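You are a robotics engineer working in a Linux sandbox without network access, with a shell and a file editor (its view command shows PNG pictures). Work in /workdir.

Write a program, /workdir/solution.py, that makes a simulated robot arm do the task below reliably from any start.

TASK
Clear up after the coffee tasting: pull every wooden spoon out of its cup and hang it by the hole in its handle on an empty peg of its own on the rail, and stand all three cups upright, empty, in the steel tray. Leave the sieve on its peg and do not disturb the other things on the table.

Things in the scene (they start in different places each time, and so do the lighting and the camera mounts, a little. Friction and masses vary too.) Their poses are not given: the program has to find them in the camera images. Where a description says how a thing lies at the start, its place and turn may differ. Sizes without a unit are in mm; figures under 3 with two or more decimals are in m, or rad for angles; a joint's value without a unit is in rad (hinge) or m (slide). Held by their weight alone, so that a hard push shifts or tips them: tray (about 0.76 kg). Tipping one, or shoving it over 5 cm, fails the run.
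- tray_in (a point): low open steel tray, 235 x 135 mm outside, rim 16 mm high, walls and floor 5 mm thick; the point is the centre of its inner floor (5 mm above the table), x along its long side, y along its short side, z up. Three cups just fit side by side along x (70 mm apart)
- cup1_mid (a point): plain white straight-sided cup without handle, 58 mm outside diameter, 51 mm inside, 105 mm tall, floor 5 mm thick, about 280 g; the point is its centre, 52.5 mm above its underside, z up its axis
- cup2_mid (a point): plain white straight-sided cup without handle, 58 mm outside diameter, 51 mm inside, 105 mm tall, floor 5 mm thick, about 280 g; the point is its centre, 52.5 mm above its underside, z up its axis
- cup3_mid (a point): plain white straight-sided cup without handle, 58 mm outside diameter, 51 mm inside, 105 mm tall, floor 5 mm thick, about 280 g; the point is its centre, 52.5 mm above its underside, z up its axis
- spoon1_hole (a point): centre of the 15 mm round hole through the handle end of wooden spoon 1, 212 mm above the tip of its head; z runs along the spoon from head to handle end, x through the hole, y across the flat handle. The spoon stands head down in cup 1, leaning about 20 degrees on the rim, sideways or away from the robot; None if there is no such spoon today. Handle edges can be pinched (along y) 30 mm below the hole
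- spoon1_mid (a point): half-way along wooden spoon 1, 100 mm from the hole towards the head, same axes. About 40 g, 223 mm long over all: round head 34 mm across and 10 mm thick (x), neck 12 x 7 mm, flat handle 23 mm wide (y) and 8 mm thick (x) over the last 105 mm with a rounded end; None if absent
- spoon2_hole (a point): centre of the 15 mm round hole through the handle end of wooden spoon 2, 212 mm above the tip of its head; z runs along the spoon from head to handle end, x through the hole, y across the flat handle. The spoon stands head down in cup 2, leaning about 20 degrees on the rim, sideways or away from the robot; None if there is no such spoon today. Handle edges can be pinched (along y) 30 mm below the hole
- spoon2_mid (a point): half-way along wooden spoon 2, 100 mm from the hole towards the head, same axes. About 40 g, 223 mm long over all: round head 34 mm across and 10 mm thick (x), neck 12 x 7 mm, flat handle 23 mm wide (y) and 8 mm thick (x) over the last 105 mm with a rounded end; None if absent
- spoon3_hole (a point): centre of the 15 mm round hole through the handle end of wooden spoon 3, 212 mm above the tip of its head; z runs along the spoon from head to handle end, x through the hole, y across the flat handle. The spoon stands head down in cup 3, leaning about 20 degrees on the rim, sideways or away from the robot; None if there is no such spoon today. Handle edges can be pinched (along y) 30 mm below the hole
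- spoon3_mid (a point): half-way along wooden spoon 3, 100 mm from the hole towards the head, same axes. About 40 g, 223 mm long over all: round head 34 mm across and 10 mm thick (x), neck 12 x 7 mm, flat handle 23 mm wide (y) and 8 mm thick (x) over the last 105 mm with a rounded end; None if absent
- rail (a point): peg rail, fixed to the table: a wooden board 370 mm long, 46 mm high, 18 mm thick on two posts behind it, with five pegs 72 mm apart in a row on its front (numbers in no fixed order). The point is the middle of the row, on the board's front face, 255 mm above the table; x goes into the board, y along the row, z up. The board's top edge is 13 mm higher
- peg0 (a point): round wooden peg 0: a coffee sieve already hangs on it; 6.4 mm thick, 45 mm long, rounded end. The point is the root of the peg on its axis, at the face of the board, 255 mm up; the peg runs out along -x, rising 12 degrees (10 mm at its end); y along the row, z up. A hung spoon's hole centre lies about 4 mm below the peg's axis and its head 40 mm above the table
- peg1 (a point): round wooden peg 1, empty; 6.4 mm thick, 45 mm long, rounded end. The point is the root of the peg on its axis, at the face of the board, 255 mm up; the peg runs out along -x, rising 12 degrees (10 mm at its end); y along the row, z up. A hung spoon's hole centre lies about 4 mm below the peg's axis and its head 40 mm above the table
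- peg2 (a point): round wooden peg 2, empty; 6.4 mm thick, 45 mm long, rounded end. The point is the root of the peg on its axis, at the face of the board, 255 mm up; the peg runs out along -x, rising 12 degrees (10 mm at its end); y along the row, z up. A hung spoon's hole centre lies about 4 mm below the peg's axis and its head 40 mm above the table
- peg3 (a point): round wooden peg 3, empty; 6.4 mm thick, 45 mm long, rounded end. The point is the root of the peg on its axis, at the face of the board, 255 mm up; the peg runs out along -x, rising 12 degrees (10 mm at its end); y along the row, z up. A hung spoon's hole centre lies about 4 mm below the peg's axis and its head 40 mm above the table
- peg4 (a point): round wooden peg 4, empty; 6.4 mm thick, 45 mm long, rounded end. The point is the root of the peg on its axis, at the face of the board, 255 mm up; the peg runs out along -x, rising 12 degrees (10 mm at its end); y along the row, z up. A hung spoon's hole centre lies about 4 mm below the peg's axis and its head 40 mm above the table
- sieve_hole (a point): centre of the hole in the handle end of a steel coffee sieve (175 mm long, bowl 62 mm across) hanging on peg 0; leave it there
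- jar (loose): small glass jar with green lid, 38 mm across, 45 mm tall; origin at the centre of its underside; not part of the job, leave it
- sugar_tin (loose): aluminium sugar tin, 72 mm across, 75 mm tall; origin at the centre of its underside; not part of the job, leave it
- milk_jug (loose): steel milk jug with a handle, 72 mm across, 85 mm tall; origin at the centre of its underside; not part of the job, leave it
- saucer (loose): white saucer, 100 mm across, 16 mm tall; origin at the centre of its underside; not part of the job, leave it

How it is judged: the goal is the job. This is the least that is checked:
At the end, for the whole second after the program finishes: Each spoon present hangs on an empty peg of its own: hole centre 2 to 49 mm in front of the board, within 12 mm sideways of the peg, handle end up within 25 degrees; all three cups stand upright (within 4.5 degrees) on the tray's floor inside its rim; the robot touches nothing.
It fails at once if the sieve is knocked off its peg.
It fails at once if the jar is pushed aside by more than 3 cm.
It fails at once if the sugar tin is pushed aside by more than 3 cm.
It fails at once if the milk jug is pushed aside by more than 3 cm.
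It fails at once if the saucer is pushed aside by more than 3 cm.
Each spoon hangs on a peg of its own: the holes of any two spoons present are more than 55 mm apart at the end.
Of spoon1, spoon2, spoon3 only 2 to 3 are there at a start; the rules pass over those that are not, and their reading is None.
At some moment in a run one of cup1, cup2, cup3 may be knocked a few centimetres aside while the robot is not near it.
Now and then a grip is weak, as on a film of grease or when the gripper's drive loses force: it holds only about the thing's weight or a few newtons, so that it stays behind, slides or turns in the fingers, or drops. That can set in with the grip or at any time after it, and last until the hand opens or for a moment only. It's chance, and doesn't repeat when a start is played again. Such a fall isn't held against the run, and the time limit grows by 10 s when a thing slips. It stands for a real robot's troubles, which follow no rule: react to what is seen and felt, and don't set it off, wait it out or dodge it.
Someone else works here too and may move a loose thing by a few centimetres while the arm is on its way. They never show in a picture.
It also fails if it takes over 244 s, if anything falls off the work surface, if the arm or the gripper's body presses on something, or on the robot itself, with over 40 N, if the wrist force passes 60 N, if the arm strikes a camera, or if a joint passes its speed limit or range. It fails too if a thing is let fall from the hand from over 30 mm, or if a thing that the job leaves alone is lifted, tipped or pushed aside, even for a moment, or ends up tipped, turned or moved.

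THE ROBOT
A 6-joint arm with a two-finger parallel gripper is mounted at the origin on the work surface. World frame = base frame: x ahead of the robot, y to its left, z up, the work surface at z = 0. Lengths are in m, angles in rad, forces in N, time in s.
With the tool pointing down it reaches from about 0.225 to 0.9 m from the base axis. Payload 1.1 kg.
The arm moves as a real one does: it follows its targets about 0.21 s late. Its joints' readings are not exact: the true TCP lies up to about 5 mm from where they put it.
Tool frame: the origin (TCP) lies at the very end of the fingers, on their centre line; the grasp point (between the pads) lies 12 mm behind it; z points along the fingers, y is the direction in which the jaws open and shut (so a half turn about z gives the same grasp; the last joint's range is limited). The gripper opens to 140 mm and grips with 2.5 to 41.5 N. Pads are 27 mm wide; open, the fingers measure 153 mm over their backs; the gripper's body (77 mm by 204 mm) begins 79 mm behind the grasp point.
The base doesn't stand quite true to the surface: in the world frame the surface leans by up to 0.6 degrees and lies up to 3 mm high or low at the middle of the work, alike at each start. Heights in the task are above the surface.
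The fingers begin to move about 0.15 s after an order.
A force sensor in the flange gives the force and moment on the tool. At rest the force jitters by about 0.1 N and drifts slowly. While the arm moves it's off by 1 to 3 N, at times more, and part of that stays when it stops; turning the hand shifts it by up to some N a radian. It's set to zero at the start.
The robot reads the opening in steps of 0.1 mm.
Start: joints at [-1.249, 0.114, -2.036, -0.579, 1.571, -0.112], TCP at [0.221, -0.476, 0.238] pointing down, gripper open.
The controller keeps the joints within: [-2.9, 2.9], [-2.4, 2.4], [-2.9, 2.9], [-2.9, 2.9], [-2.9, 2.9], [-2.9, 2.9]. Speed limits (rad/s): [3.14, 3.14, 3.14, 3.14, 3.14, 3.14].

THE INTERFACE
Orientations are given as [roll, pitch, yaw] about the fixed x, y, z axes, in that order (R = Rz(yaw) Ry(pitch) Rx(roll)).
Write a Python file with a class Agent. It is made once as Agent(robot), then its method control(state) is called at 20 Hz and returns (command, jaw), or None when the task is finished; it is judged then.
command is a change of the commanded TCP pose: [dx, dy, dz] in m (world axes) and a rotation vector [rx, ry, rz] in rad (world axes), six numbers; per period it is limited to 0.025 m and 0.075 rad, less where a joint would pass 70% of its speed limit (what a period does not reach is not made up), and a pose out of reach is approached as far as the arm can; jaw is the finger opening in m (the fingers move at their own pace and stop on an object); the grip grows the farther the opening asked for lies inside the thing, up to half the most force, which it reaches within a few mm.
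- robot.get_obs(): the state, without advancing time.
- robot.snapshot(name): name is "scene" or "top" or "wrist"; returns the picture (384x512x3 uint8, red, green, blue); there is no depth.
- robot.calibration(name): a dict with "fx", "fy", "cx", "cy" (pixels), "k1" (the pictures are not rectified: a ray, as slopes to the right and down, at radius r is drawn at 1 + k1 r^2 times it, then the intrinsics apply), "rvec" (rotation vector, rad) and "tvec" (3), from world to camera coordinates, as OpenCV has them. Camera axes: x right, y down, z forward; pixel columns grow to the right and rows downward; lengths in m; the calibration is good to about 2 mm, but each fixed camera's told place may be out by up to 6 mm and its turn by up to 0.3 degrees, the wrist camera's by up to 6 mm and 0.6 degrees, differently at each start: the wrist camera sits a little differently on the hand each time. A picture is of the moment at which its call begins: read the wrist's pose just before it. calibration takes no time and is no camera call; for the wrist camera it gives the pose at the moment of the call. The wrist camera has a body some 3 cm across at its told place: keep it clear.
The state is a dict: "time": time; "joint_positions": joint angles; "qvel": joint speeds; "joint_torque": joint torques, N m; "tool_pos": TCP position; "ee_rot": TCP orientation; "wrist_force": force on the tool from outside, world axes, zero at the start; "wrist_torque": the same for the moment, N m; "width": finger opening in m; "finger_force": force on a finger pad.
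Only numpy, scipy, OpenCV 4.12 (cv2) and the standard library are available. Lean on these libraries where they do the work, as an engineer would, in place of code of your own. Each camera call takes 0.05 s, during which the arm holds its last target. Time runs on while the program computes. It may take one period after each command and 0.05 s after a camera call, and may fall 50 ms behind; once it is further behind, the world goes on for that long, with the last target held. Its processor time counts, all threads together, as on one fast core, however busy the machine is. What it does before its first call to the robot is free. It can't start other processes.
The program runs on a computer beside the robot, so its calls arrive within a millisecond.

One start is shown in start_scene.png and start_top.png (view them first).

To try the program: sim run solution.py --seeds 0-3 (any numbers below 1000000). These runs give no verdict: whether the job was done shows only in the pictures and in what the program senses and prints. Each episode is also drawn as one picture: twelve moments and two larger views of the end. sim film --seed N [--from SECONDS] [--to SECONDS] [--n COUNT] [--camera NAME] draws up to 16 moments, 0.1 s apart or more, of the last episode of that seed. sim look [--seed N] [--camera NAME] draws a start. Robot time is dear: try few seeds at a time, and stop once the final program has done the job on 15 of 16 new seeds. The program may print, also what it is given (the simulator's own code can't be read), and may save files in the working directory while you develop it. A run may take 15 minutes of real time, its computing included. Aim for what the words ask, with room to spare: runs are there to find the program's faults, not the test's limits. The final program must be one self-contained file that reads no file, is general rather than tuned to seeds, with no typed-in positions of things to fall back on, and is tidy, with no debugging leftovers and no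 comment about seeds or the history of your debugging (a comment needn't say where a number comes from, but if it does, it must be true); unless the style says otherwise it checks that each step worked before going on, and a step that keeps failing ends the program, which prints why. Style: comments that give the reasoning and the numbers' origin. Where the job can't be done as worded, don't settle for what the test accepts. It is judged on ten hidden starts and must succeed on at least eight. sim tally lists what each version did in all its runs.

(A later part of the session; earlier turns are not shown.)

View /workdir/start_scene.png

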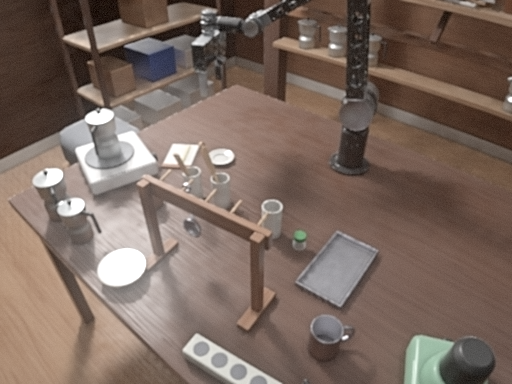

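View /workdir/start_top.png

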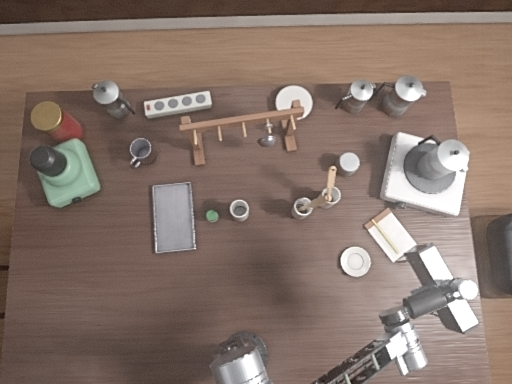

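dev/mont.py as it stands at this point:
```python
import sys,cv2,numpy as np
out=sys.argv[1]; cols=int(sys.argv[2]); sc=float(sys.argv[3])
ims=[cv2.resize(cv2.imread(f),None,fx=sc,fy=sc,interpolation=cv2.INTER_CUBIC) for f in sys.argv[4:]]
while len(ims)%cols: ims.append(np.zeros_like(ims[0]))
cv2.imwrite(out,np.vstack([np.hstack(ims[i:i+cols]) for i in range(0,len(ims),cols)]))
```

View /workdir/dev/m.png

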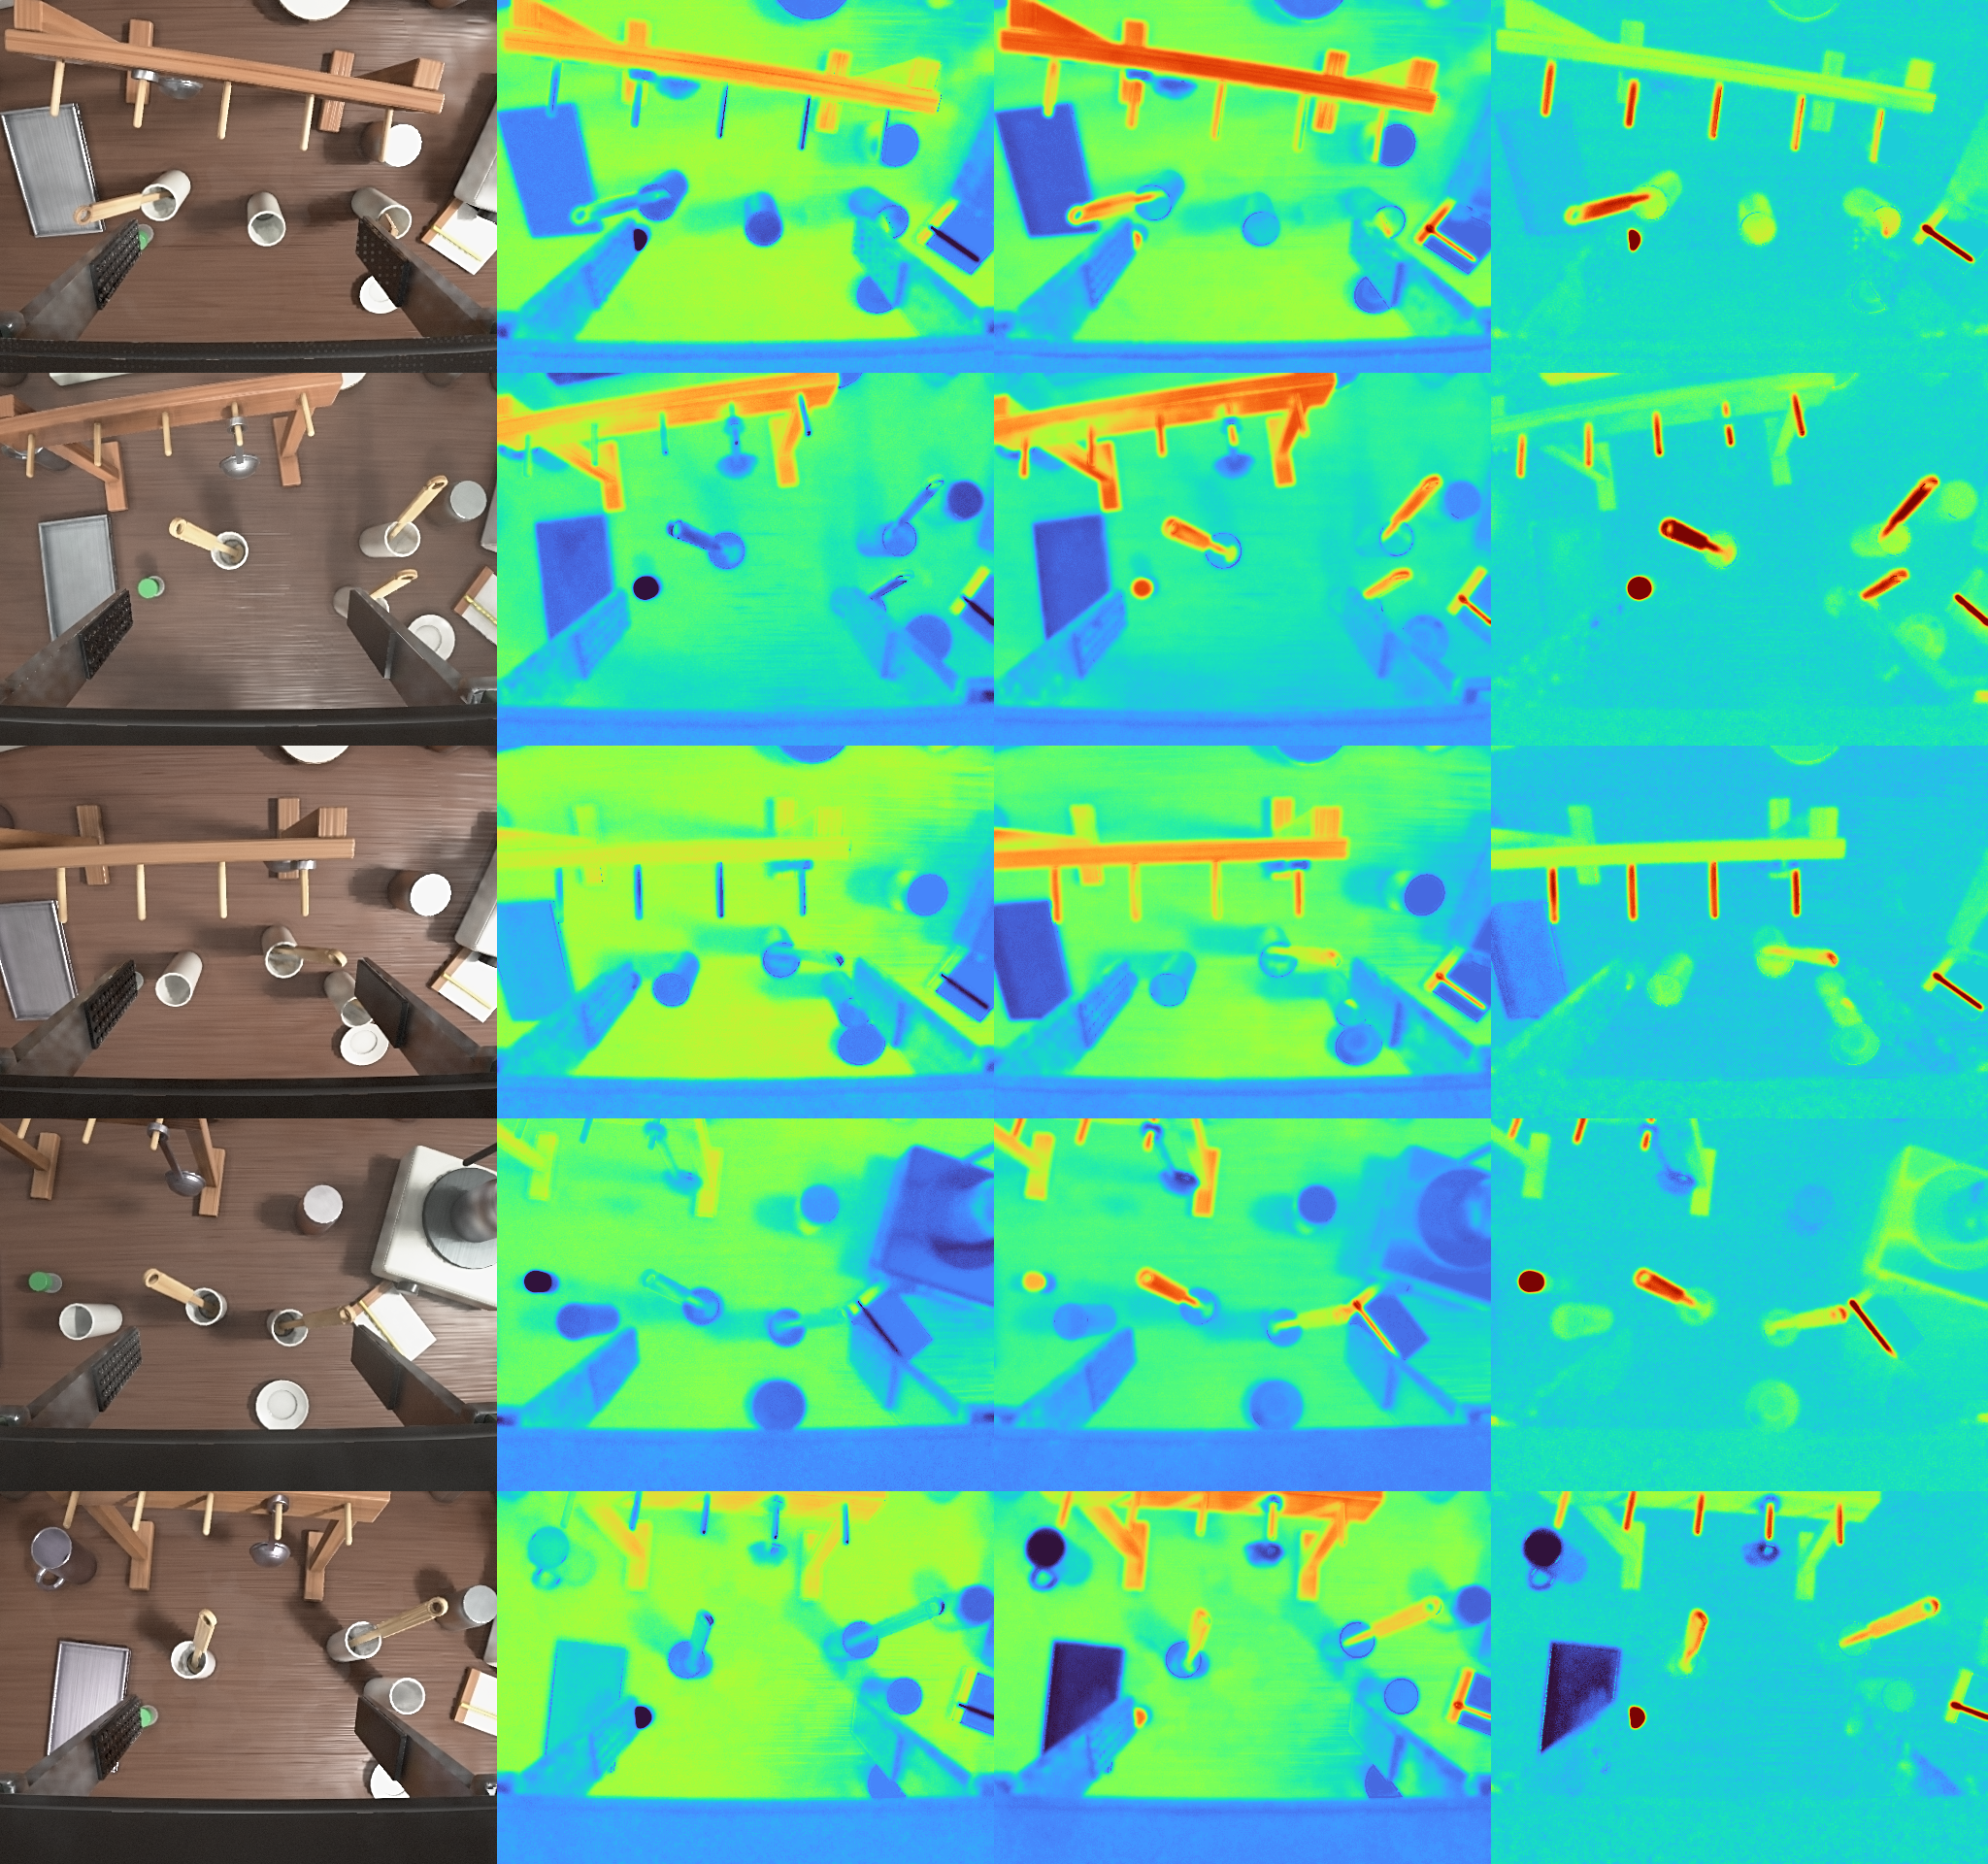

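```bash
cd /workdir; cat > dev/fing.py <<'E'
import pickle,numpy as np,cv2
from scipy.spatial.transform import Rotation as Ro
rows=[]
for k in (0,1,3,5):
    S=pickle.load(open(f'/workdir/data/survey_{k}.pkl','rb'))[0]
    n,o,c,im=S[2]
    m=np.mean([s[3] for s in S[2:3]],0)
    R=Ro.from_euler('xyz',o['ee_rot']).as_matrix()
    K=np.array([[c['fx'],0,c['cx']],[0,c['fy'],c['cy']],[0,0,1]])
    Z=5
    big=cv2.resize((255*np.clip(m/160,0,1)**.7).astype(np.uint8),None,fx=Z,fy=Z,interpolation=cv2.INTER_CUBIC)
    if k==0:
      for sy in (-1,1):
        P=np.array([[13.5,70*sy,-50],[13.5,70*sy,0],[-13.5,70*sy,0],[-13.5,70*sy,-50]])/1000
        uv=cv2.projectPoints(P@R.T+o['tool_pos'],c['rvec'],c['tvec'],K,np.array([c['k1'],0,0,0]))[0][:,0]; print(uv)
        cv2.polylines(big,[((uv+.5)*Z).astype(np.int32)],True,(0,255,0))
    rows.append(np.hstack([big[200*Z:360*Z,60*Z:160*Z],big[200*Z:360*Z,350*Z:450*Z]]))
cv2.imwrite('dev/m.png',np.vstack([np.hstack(rows[:2]),np.hstack(rows[2:])])[...,::-1])
E
python3 dev/fing.py
```

View /workdir/dev/m.png

```text
[[ 99.82179851 252.61322119]
 [139.97164951 215.47989922]
 [144.41880478 255.05148385]
 [108.12140066 303.0534697 ]]
[[405.20901691 252.91353328]
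 [366.61347208 215.64379803]
 [362.29129781 255.25414275]
 [397.15535063 303.42486876]]
```

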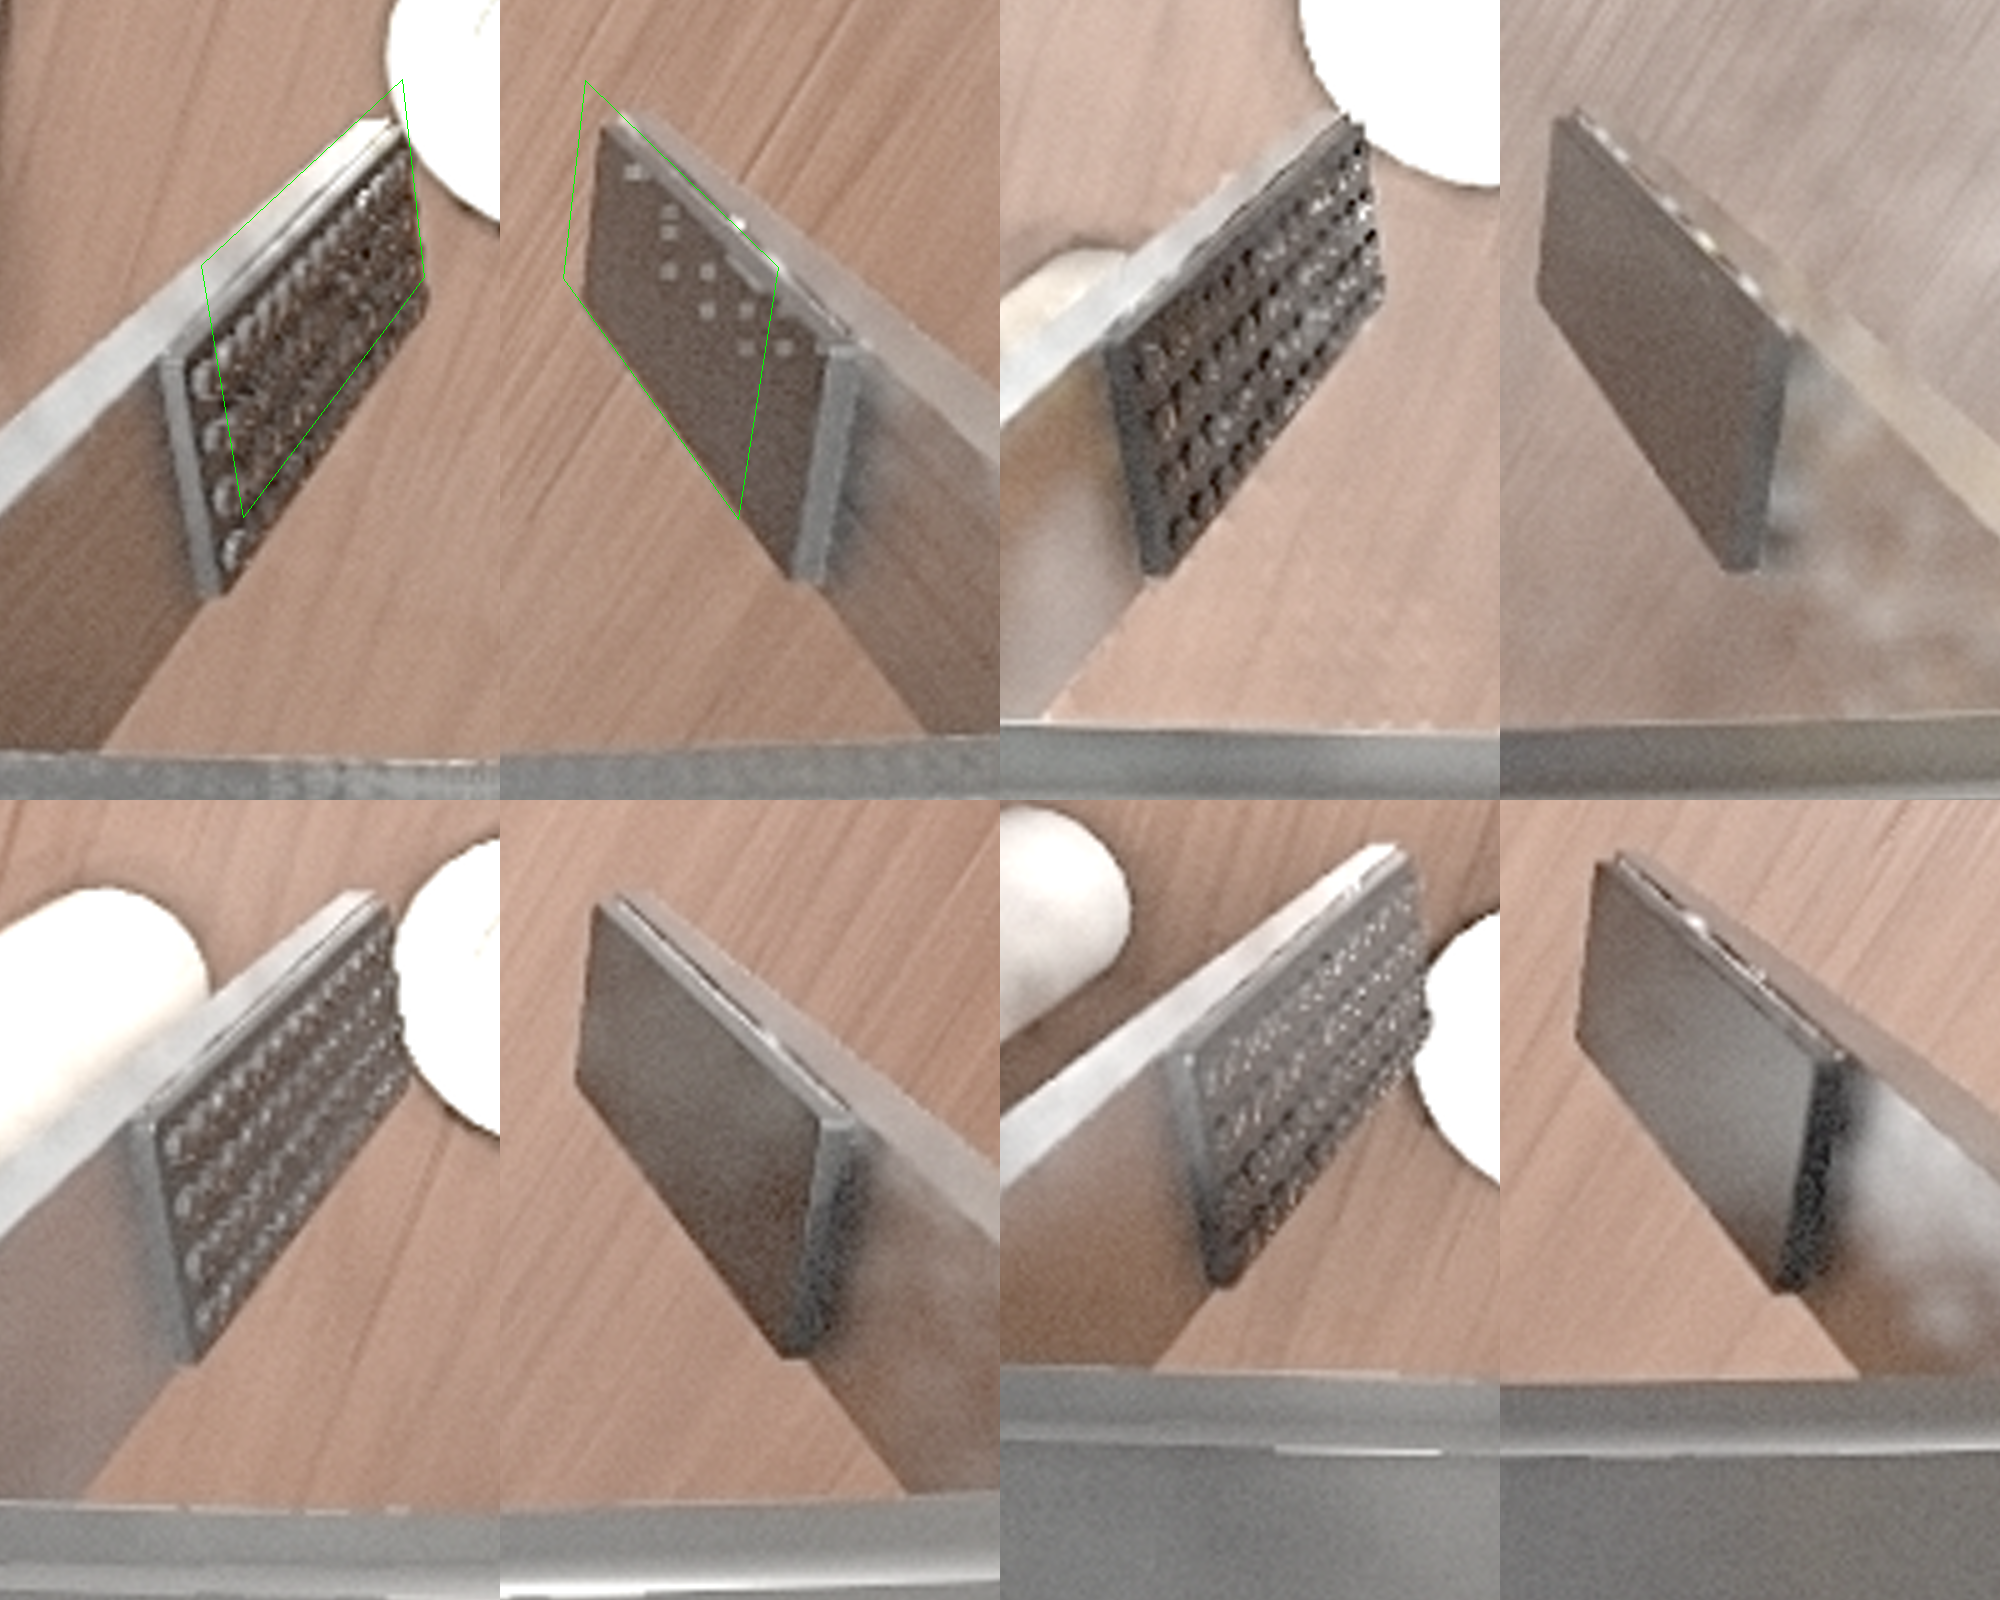

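```bash
cd /workdir; mkdir -p data/looks; time (for s in $(seq 10 33); do f=$(sim look --seed $s --camera wrist | cut -d' ' -f2); mv $f data/looks/w$s.png; done; for s in $(seq 10 21); do f=$(sim look --seed $s --camera top | cut -d' ' -f2); mv $f data/looks/t$s.png; done); python3 dev/mont.py dev/m.png 4 1 data/looks/t*.png;  python3 dev/mont.py dev/m2.png 6 0.6 data/looks/w*.png
```

View /workdir/dev/m.png

View /workdir/dev/m2.png

```text

real	2m51.321s
user	0m2.305s
sys	0m1.056s
```

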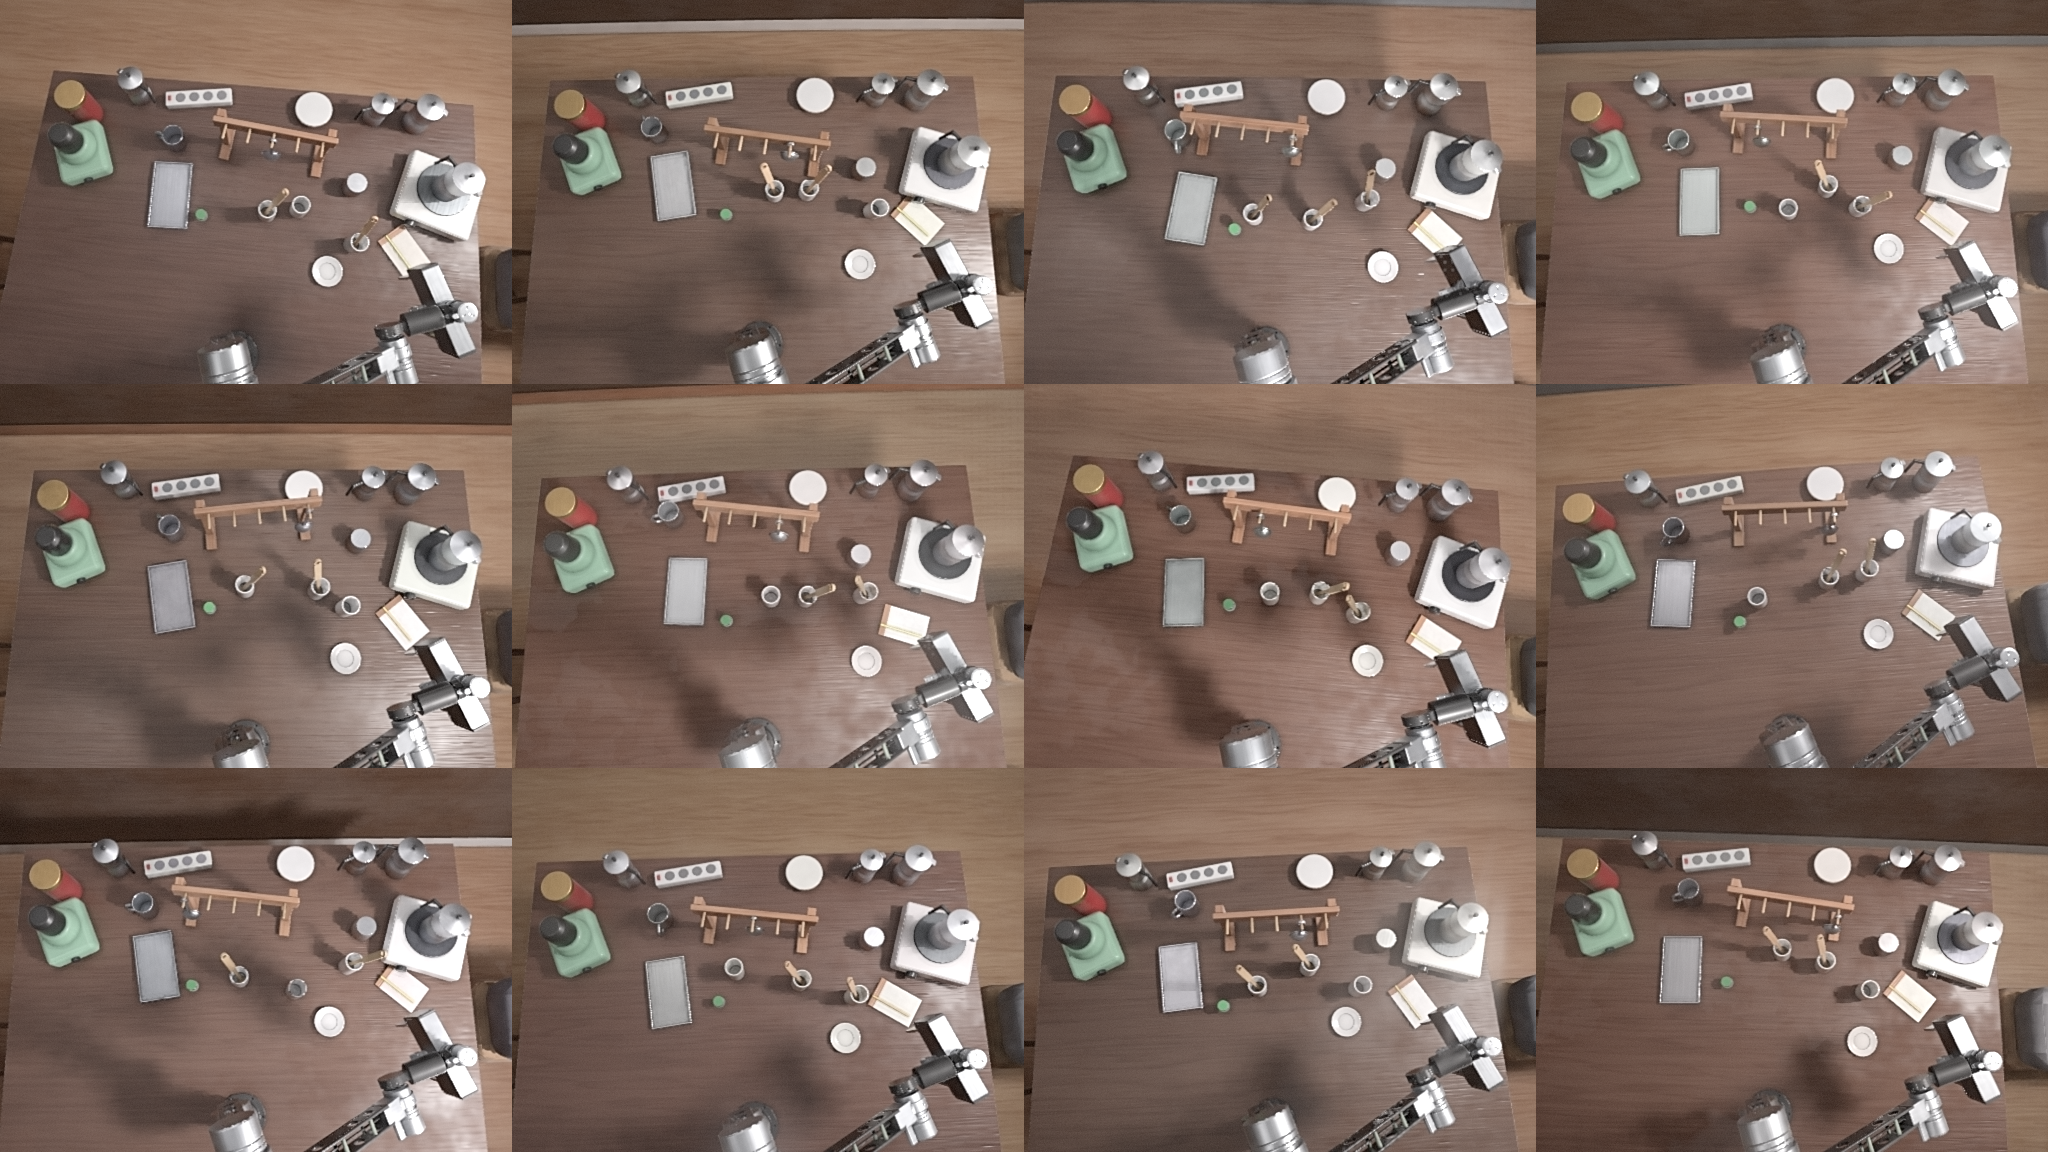

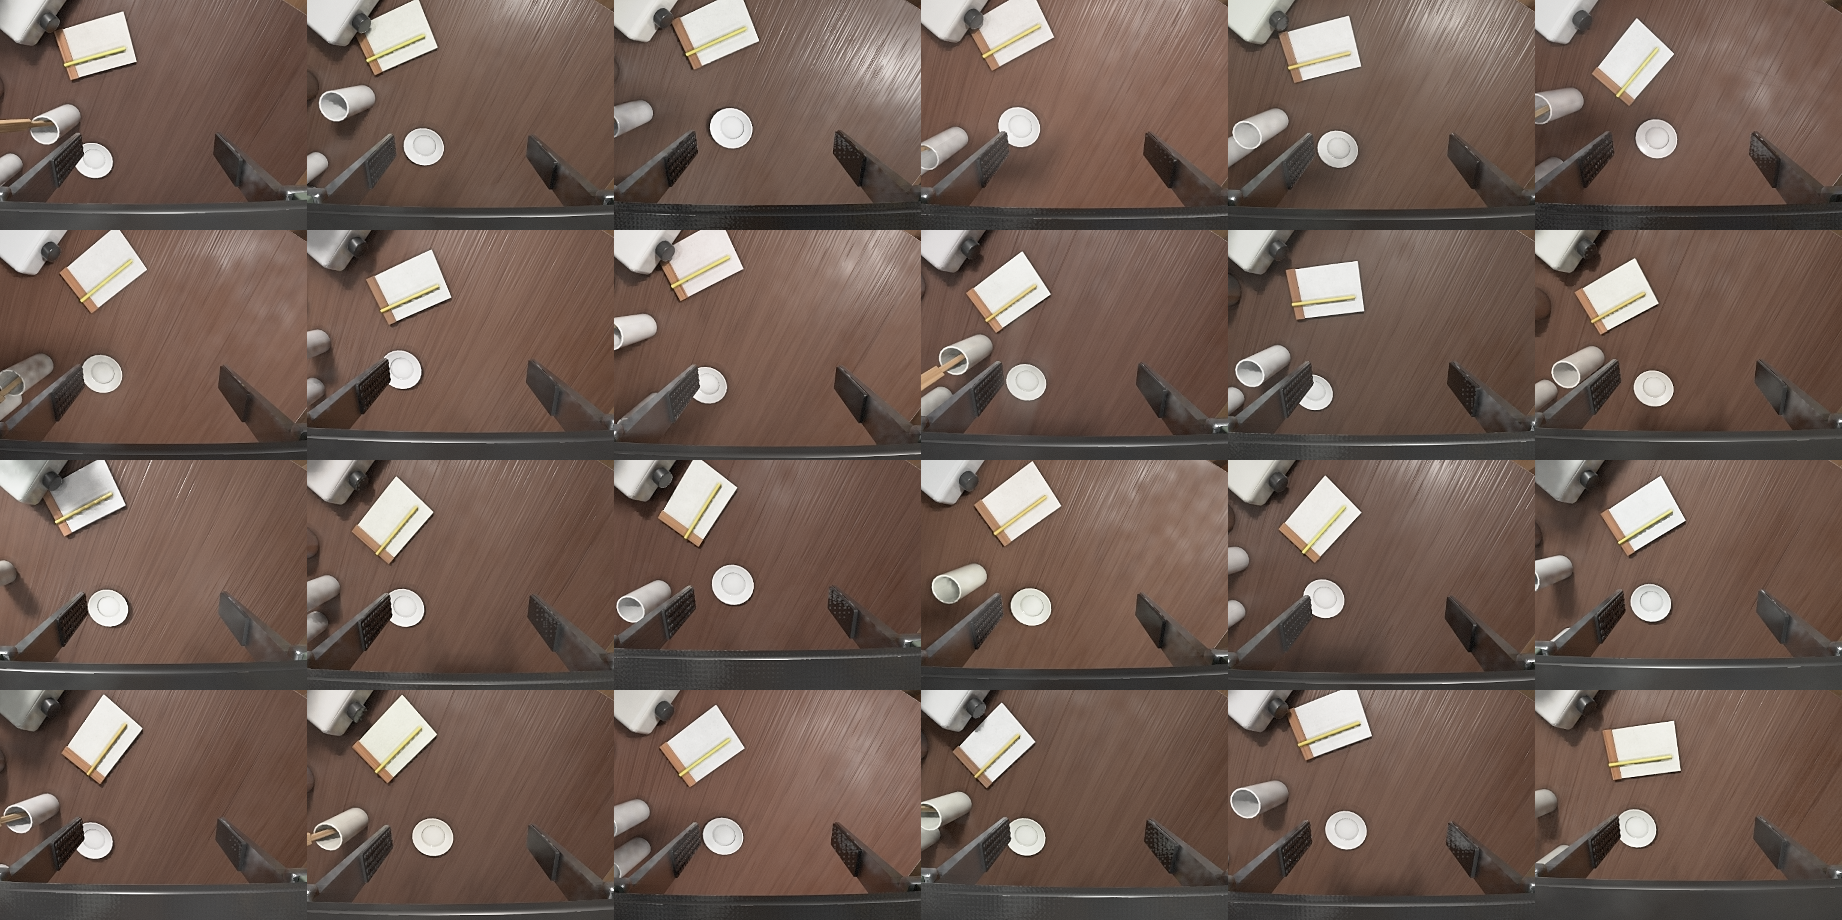

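```bash
cd /workdir; cat > dev/core.py <<'E'
import cv2
import numpy as np
from scipy.optimize import least_squares
from scipy.spatial.transform import Rotation

cv2.setNumThreads(1)
EX, EY, EZ = np.eye(3)
LIGHT, RED, WARM, YELLOW = range(4)

def frame(position=(0, 0, 0), rotvec=(0, 0, 0)):
    pose = np.eye(4)
    pose[:3, :3] = cv2.Rodrigues(np.asarray(rotvec, float))[0]
    pose[:3, 3] = position
    return pose

def apply(pose, points):
    return np.asarray(points) @ pose[:3, :3].T + pose[:3, 3]

inv = np.linalg.inv

def unit(v):
    return v / (np.linalg.norm(v, axis=-1, keepdims=True) + 1e-12)

def tool_pose(state):
    return frame(state["tool_pos"], Rotation.from_euler("xyz", state["ee_rot"]).as_rotvec())

class View:
    def __init__(self, image, cal, state=None):
        self.K = np.array([[cal["fx"], 0, cal["cx"]], [0, cal["fy"], cal["cy"]], [0, 0, 1]])
        maps = cv2.initUndistortRectifyMap(self.K, np.array([cal["k1"], 0, 0, 0]), None, self.K, image.shape[1::-1], cv2.CV_32FC1)
        self.rgb = image = cv2.remap(image, *maps, cv2.INTER_CUBIC, borderMode=cv2.BORDER_REPLICATE)
        lab = cv2.cvtColor(image.astype(np.float32) / 255, cv2.COLOR_RGB2Lab)
        self.channels = np.dstack([lab, lab[..., 2] - 1.3 * lab[..., 1]])
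        self.pose = inv(frame(cal["tvec"], cal["rvec"]))
        self.valid = np.zeros(image.shape[:2], np.float32)
        self.valid[3:-3, 3:-3] = 1
        self.hand = None
        if state is not None:
            self.hand, self.width = tool_pose(state), state["width"]

    def mount(self, correction):
        self.pose = self.hand @ correction @ inv(self.hand) @ self.pose
        self.valid[int(self.project(apply(self.hand, [0.0385, 0, -0.132]))[1]) - 22:] = 0
        for side in (-1, 1):
            corners = [(x, side * (self.width / 2 + y), z) for x in (-0.013, 0.014) for z, thick in ((0.001, 0.007), (-0.11, 0.014)) for y in (0.0005, thick)]
            hull = cv2.convexHull(self.project(apply(self.hand, corners)).round().astype(np.int32))
            cv2.fillConvexPoly(self.valid, hull, 0)

    def project(self, points):
        p = (points - self.pose[:3, 3]) @ self.pose[:3, :3] @ self.K.T
        return p[..., :2] / np.maximum(p[..., 2:], 1e-3)

    def sample(self, uv, layer=None):
        layer = self.channels if layer is None else layer
        flat = uv.reshape(-1, uv.shape[-2], 2).astype(np.float32)
        out = cv2.remap(layer, flat, None, cv2.INTER_LINEAR)
        return out.reshape(uv.shape[:-1] + layer.shape[2:])

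    def plan(self, layer, height, cell):
        grid = np.array([[0, cell, AREA[0][0]], [cell, 0, AREA[1][0]], [0, 0, height], [0, 0, 1]])
        size = np.round(np.ptp(AREA, axis=1)[::-1] / cell).astype(int)
        H = self.K @ inv(self.pose)[:3] @ grid
        return cv2.warpPerspective(layer, H, tuple(size), flags=cv2.INTER_LINEAR | cv2.WARP_INVERSE_MAP)

AREA = np.array([[0.1, 0.9], [-0.6, 0.6]])
STEP = 0.5

def find_edges(view, uv, normal, reach, strength):
    offsets = np.arange(-reach - 3, reach + 3.01, STEP)
    tangent = normal[:, ::-1] * (1, -1)
    lines = uv[:, None] + offsets[:, None] * normal[:, None]
    profile = sum(view.sample(lines + k * tangent[:, None]) for k in (-1, 0, 1)) / 3
    score = np.maximum(strength(profile), 0)[:, 5:-5]
    offsets = offsets[5:-5]
    best = 1 + np.argmax((score * np.exp(-0.5 * (offsets / reach) ** 2))[:, 1:-1], axis=1)
    before, peak, after = (score[np.arange(len(uv)), best + k] for k in (-1, 0, 1))
    shift = np.clip(0.5 * (after - before) / np.maximum(2 * peak - before - after, 1e-6), -1, 1)
    found = uv + (offsets[best] + STEP * shift)[:, None] * normal
    return found, np.minimum(peak, 1) * view.sample(uv, view.valid)

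def drop(profile, half):
    n = round(half / STEP)
    return np.roll(profile, n, axis=1) - np.roll(profile, -n, axis=1)

def fit(views, outline, strength, prior, sigma, reaches, start=None, debug=None):
    sigma = np.asarray(sigma, float)
    def moved(x):
        return prior @ frame(x[:3] * sigma[:3], x[3:] * sigma[3:])
    x = np.zeros(6)
    if start is not None:
        d = inv(prior) @ start
        x = np.r_[d[:3, 3], Rotation.from_matrix(d[:3, :3]).as_rotvec()] / sigma
    for reach in reaches:
        pose, matches = moved(x), []
        for view in views:
            points, along, outward = outline(apply(inv(pose), view.pose[:3, 3]))
            uv = view.project(apply(pose, points))
            normal = unit(view.project(apply(pose, points + 1e-4 * along)) - uv)[:, ::-1] * (1, -1)
            normal *= np.sign(np.sum(normal * (view.project(apply(pose, points + 1e-4 * outward)) - uv), axis=1))[:, None]
            matches.append((view, points, normal, *find_edges(view, uv, normal, reach, strength), view.sample(uv, view.valid)))
        def misses(x):
            pose = moved(x)
            return np.concatenate([np.sum((v.project(apply(pose, p)) - f) * n, axis=1) for v, p, n, f, *_ in matches])
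        weight = np.concatenate([m[4] for m in matches])
        soft = max(0.4, reach / 5)
        x = least_squares(lambda x: np.r_[np.sqrt(weight) * soft * np.arcsinh(misses(x) / soft), x], x, method="lm", xtol=1e-3, ftol=1e-3).x
    seen = np.concatenate([m[5] for m in matches])
    quality = np.sum(weight * (abs(misses(x)) < 1)) / max(seen.sum(), 0.3 * len(seen))
    if debug is not None: debug.extend((m[0], m[0].project(apply(moved(x), m[1])), m[3], m[4]) for m in matches)
    return moved(x), quality

def segment(a, b, outward, n):
    points = np.linspace(a, b, n)
    return np.array([points, np.tile(unit(np.subtract(b, a)), (n, 1)), np.tile(outward, (n, 1))])

def join(parts):
    return np.concatenate(list(parts), axis=1)

def draw(dbg, Z=4, pad=20, size=None):
    out=[]
    for v,uv,f,w in dbg:
        ok=v.sample(uv,v.valid)>0
        if not ok.any(): continue
        lo=np.maximum(uv[ok].min(0)-pad,0).astype(int); hi=np.minimum(uv[ok].max(0)+pad,(511,383)).astype(int)
        z=Z if size is None else min(size[0]/(hi-lo)[0],size[1]/(hi-lo)[1])
        im=cv2.resize(v.rgb[lo[1]:hi[1],lo[0]:hi[0],::-1],None,fx=z,fy=z,interpolation=cv2.INTER_CUBIC)
        for p,q,k in zip(uv,f,w):
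            if k>.3: cv2.circle(im,tuple(((q-lo+.5)*z).astype(int)),1,(0,0,255),-1)
            cv2.circle(im,tuple(((p-lo+.5)*z).astype(int)),1,(0,255,0),-1)
        out.append(im)
    return out
def sheet(ims,cols,f='/workdir/dev/m.png'):
    h=max(i.shape[0] for i in ims); w=max(i.shape[1] for i in ims)
    ims=[cv2.copyMakeBorder(i,0,h-i.shape[0],0,w-i.shape[1],0) for i in ims]
    while len(ims)%cols: ims.append(np.zeros_like(ims[0]))
    cv2.imwrite(f,np.vstack([np.hstack(ims[i:i+cols]) for i in range(0,len(ims),cols)]))
E
cat > dev/t_mount.py <<'E'
from core import *
import pickle,glob,itertools,time
np.set_printoptions(precision=2,suppress=True,linewidth=200)
def pad_outline(width):
    y=width/2
    return join(part for s in (-1,1) for part in (
        segment((0.009,s*y,0),(-0.010,s*y,0),EZ,14), segment((-0.012,s*y,-0.003),(-0.012,s*y,-0.055),-EX,20)))
def pad_edge(p):
    return -drop(p[...,LIGHT],1)/8-np.clip(drop(p[...,WARM],2),-4,4)/8
def calibrate_mount(views,dbg=None):
    out=pad_outline(views[0].width)
    told=inv(views[0].hand)@views[0].pose
    v=views[0]
    # coarse
    mean=np.mean([w.channels for w in views],axis=0)
    look=np.minimum(mean[...,LIGHT],50)+1.5*mean[...,WARM]
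    look=cv2.GaussianBlur(look,(0,0),1)
    shifts=np.array(list(itertools.product(np.arange(-.008,.0081,.001),repeat=3)))
    P=out[0]+shifts[:,None]
    score=np.clip(v.sample(v.project(apply(v.hand,P+out[2]*np.where(out[2][:,2:]>.5,.003,.0015))),look)-v.sample(v.project(apply(v.hand,P-out[2]*np.where(out[2][:,2:]>.5,.003,.0015))),look),-8,8).mean(1)
    sh=shifts[np.argmax(score)]
    import copy
    local=[copy.copy(w) for w in views]
    for w in local: w.pose=told
    pivot=frame(told[:3,3]); o=out.copy(); o[0]-=told[:3,3]
    pose,q=fit(local,lambda eye:o,pad_edge,pivot,[.003]*3+[.002]*3,(4,2,1.5),start=frame(sh)@pivot,debug=dbg)
    c=inv(pose@inv(pivot))
    return c,q,sh
if __name__=='__main__':
    S=pickle.load(open('../data/survey_0.pkl','rb'))[0]; n,o,c,_=S[2]; ims=[];A=[]
    for f in sorted(glob.glob('../data/looks/w*')):
        v=View(cv2.imread(f)[...,::-1].copy(),c,o); d=[]; t=time.time()
        C,q,sh=calibrate_mount([v],d); A.append(C[:3,3]*1e3)
        print(f,C[:3,3]*1e3,sh*1e3,np.degrees(Rotation.from_matrix(C[:3,:3]).as_rotvec()),'%.2f %.2f'%(q,time.time()-t)); ims+=draw(d,1.4,10)
    print(np.mean(A,0),np.std(A,0)); sheet(ims,4)
    for k in range(6):
        S=pickle.load(open(f'../data/survey_{k}.pkl','rb'))[0]
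        V=[View(im,c,o) for n,o,c,im in S[2:]]
        print(k,*[(calibrate_mount(vs)[0][:3,3]*1e3) for vs in (V,V[:1],V[1:4],V[4:])],calibrate_mount(V)[1])
E
cd dev; python3 t_mount.py
```

View /workdir/dev/m.png

```text
../data/looks/w10.png [ 3.74  3.97 -1.35] [-4. -4.  1.] [-0.13  0.01  0.09] 0.99 0.30
../data/looks/w11.png [ 5.03 -1.94 -0.37] [-6.  1.  1.] [ 0.12  0.02 -0.1 ] 1.00 0.17
../data/looks/w12.png [-1.58  0.9   5.47] [ 0. -1. -4.] [-0.07  0.01  0.05] 1.00 0.14
../data/looks/w13.png [ 0.17 -3.    4.29] [ 1.  3. -5.] [ 0.11 -0.   -0.1 ] 0.90 0.16
../data/looks/w14.png [ 2.37 -0.86  2.83] [-1.  1. -3.] [-0.01  0.01 -0.02] 0.87 0.14
../data/looks/w15.png [-0.41  5.78  5.62] [ 0. -6. -6.] [-0.09  0.03  0.04] 0.97 0.13
../data/looks/w16.png [3.5  1.06 4.79] [-5. -1. -3.] [ 0.06  0.03 -0.07] 0.99 0.14
../data/looks/w17.png [-3.11  1.15  5.4 ] [ 2. -1. -5.] [ 0.12  0.   -0.14] 0.99 0.13
../data/looks/w18.png [ 3.54 -0.57  5.85] [-3.  0. -4.] [ 0.1   0.04 -0.1 ] 0.99 0.13
../data/looks/w19.png [1.68 3.4  1.58] [-2. -4. -1.] [ 0.04 -0.   -0.1 ] 1.00 0.14
../data/looks/w20.png [ 0.22 -0.07  3.81] [-1.  0. -4.] [-0.08  0.01  0.08] 0.99 0.14
../data/looks/w21.png [-1.66 -0.38  3.11] [ 1.  1. -4.] [ 0.03  0.   -0.02] 1.00 0.16
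../data/looks/w22.png [ 2.35 -0.96 -0.91] [-2.  1. -1.] [-0.02 -0.01  0.03] 0.98 0.13
../data/looks/w23.png [ 1.75 -0.47  6.75] [-3.  0. -6.] [ 0.08  0.03 -0.08] 0.98 0.13
../data/looks/w24.png [-4.2   4.59  0.08] [ 4. -4.  1.] [-0.1  -0.02  0.06] 0.97 0.13
../data/looks/w25.png [2.54 4.2  2.5 ] [-2. -4. -3.] [-0.14  0.01  0.11] 0.90 0.14
../data/looks/w26.png [4.83 1.76 3.29] [-5. -2. -2.] [ 0.02  0.04 -0.05] 0.94 0.13
../data/looks/w27.png [-0.06 -3.7  -0.25] [-1.  4.  0.] [ 0.06 -0.01 -0.02] 0.97 0.13
../data/looks/w28.png [-2.42  2.66 -0.64] [ 2. -3. -1.] [ 0.01 -0.03 -0.04] 1.00 0.14
../data/looks/w29.png [ 3.52 -0.72  4.97] [-4.  1. -4.] [-0.1   0.02  0.11] 0.91 0.14
../data/looks/w30.png [ 3.28  0.39 -0.5 ] [-3. -1. -1.] [-0.1  -0.    0.09] 0.90 0.14
../data/looks/w31.png [-2.78 -4.3   2.47] [ 2.  4. -1.] [ 0.16 -0.   -0.14] 0.98 0.13
../data/looks/w32.png [-0.2   1.34  4.17] [ 0. -2. -5.] [ 0.01  0.01 -0.06] 0.97 0.14
../data/looks/w33.png [-5.12  0.39  0.99] [ 4. -1. -1.] [ 0.03 -0.02 -0.07] 0.99 0.14
[0.71 0.61 2.66] [2.85 2.53 2.46]
0 [ 3.31 -1.32  3.57] [ 3.54 -1.58  2.94] [ 2.03 -0.96  3.93] [ 3.37 -1.39  3.53] 0.9092607
1 [2.53 4.29 2.69] [2.71 4.19 2.61] [2.52 4.28 2.67] [2.4  4.31 2.68] 0.96638995
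2 [ 4.55 -0.79  0.99] [ 4.73 -0.78  0.85] [ 4.59 -0.76  1.04] [ 4.33 -0.65  0.85] 0.92602617
3 [-0.14  0.24  4.43] [0.05 0.02 3.82] [-0.26  0.27  4.48] [-0.17  0.23  4.36] 0.9211855
4 [-0.96  0.13 -2.8 ] [-0.72 -0.1  -3.12] [-1.03  0.16 -2.66] [-1.07  0.12 -2.87] 0.9471941
5 [-4.16 -1.2  -0.71] [-3.98 -1.18 -0.66] [-4.13 -1.2  -0.69] [-4.18 -1.15 -0.7 ] 0.9262004
```

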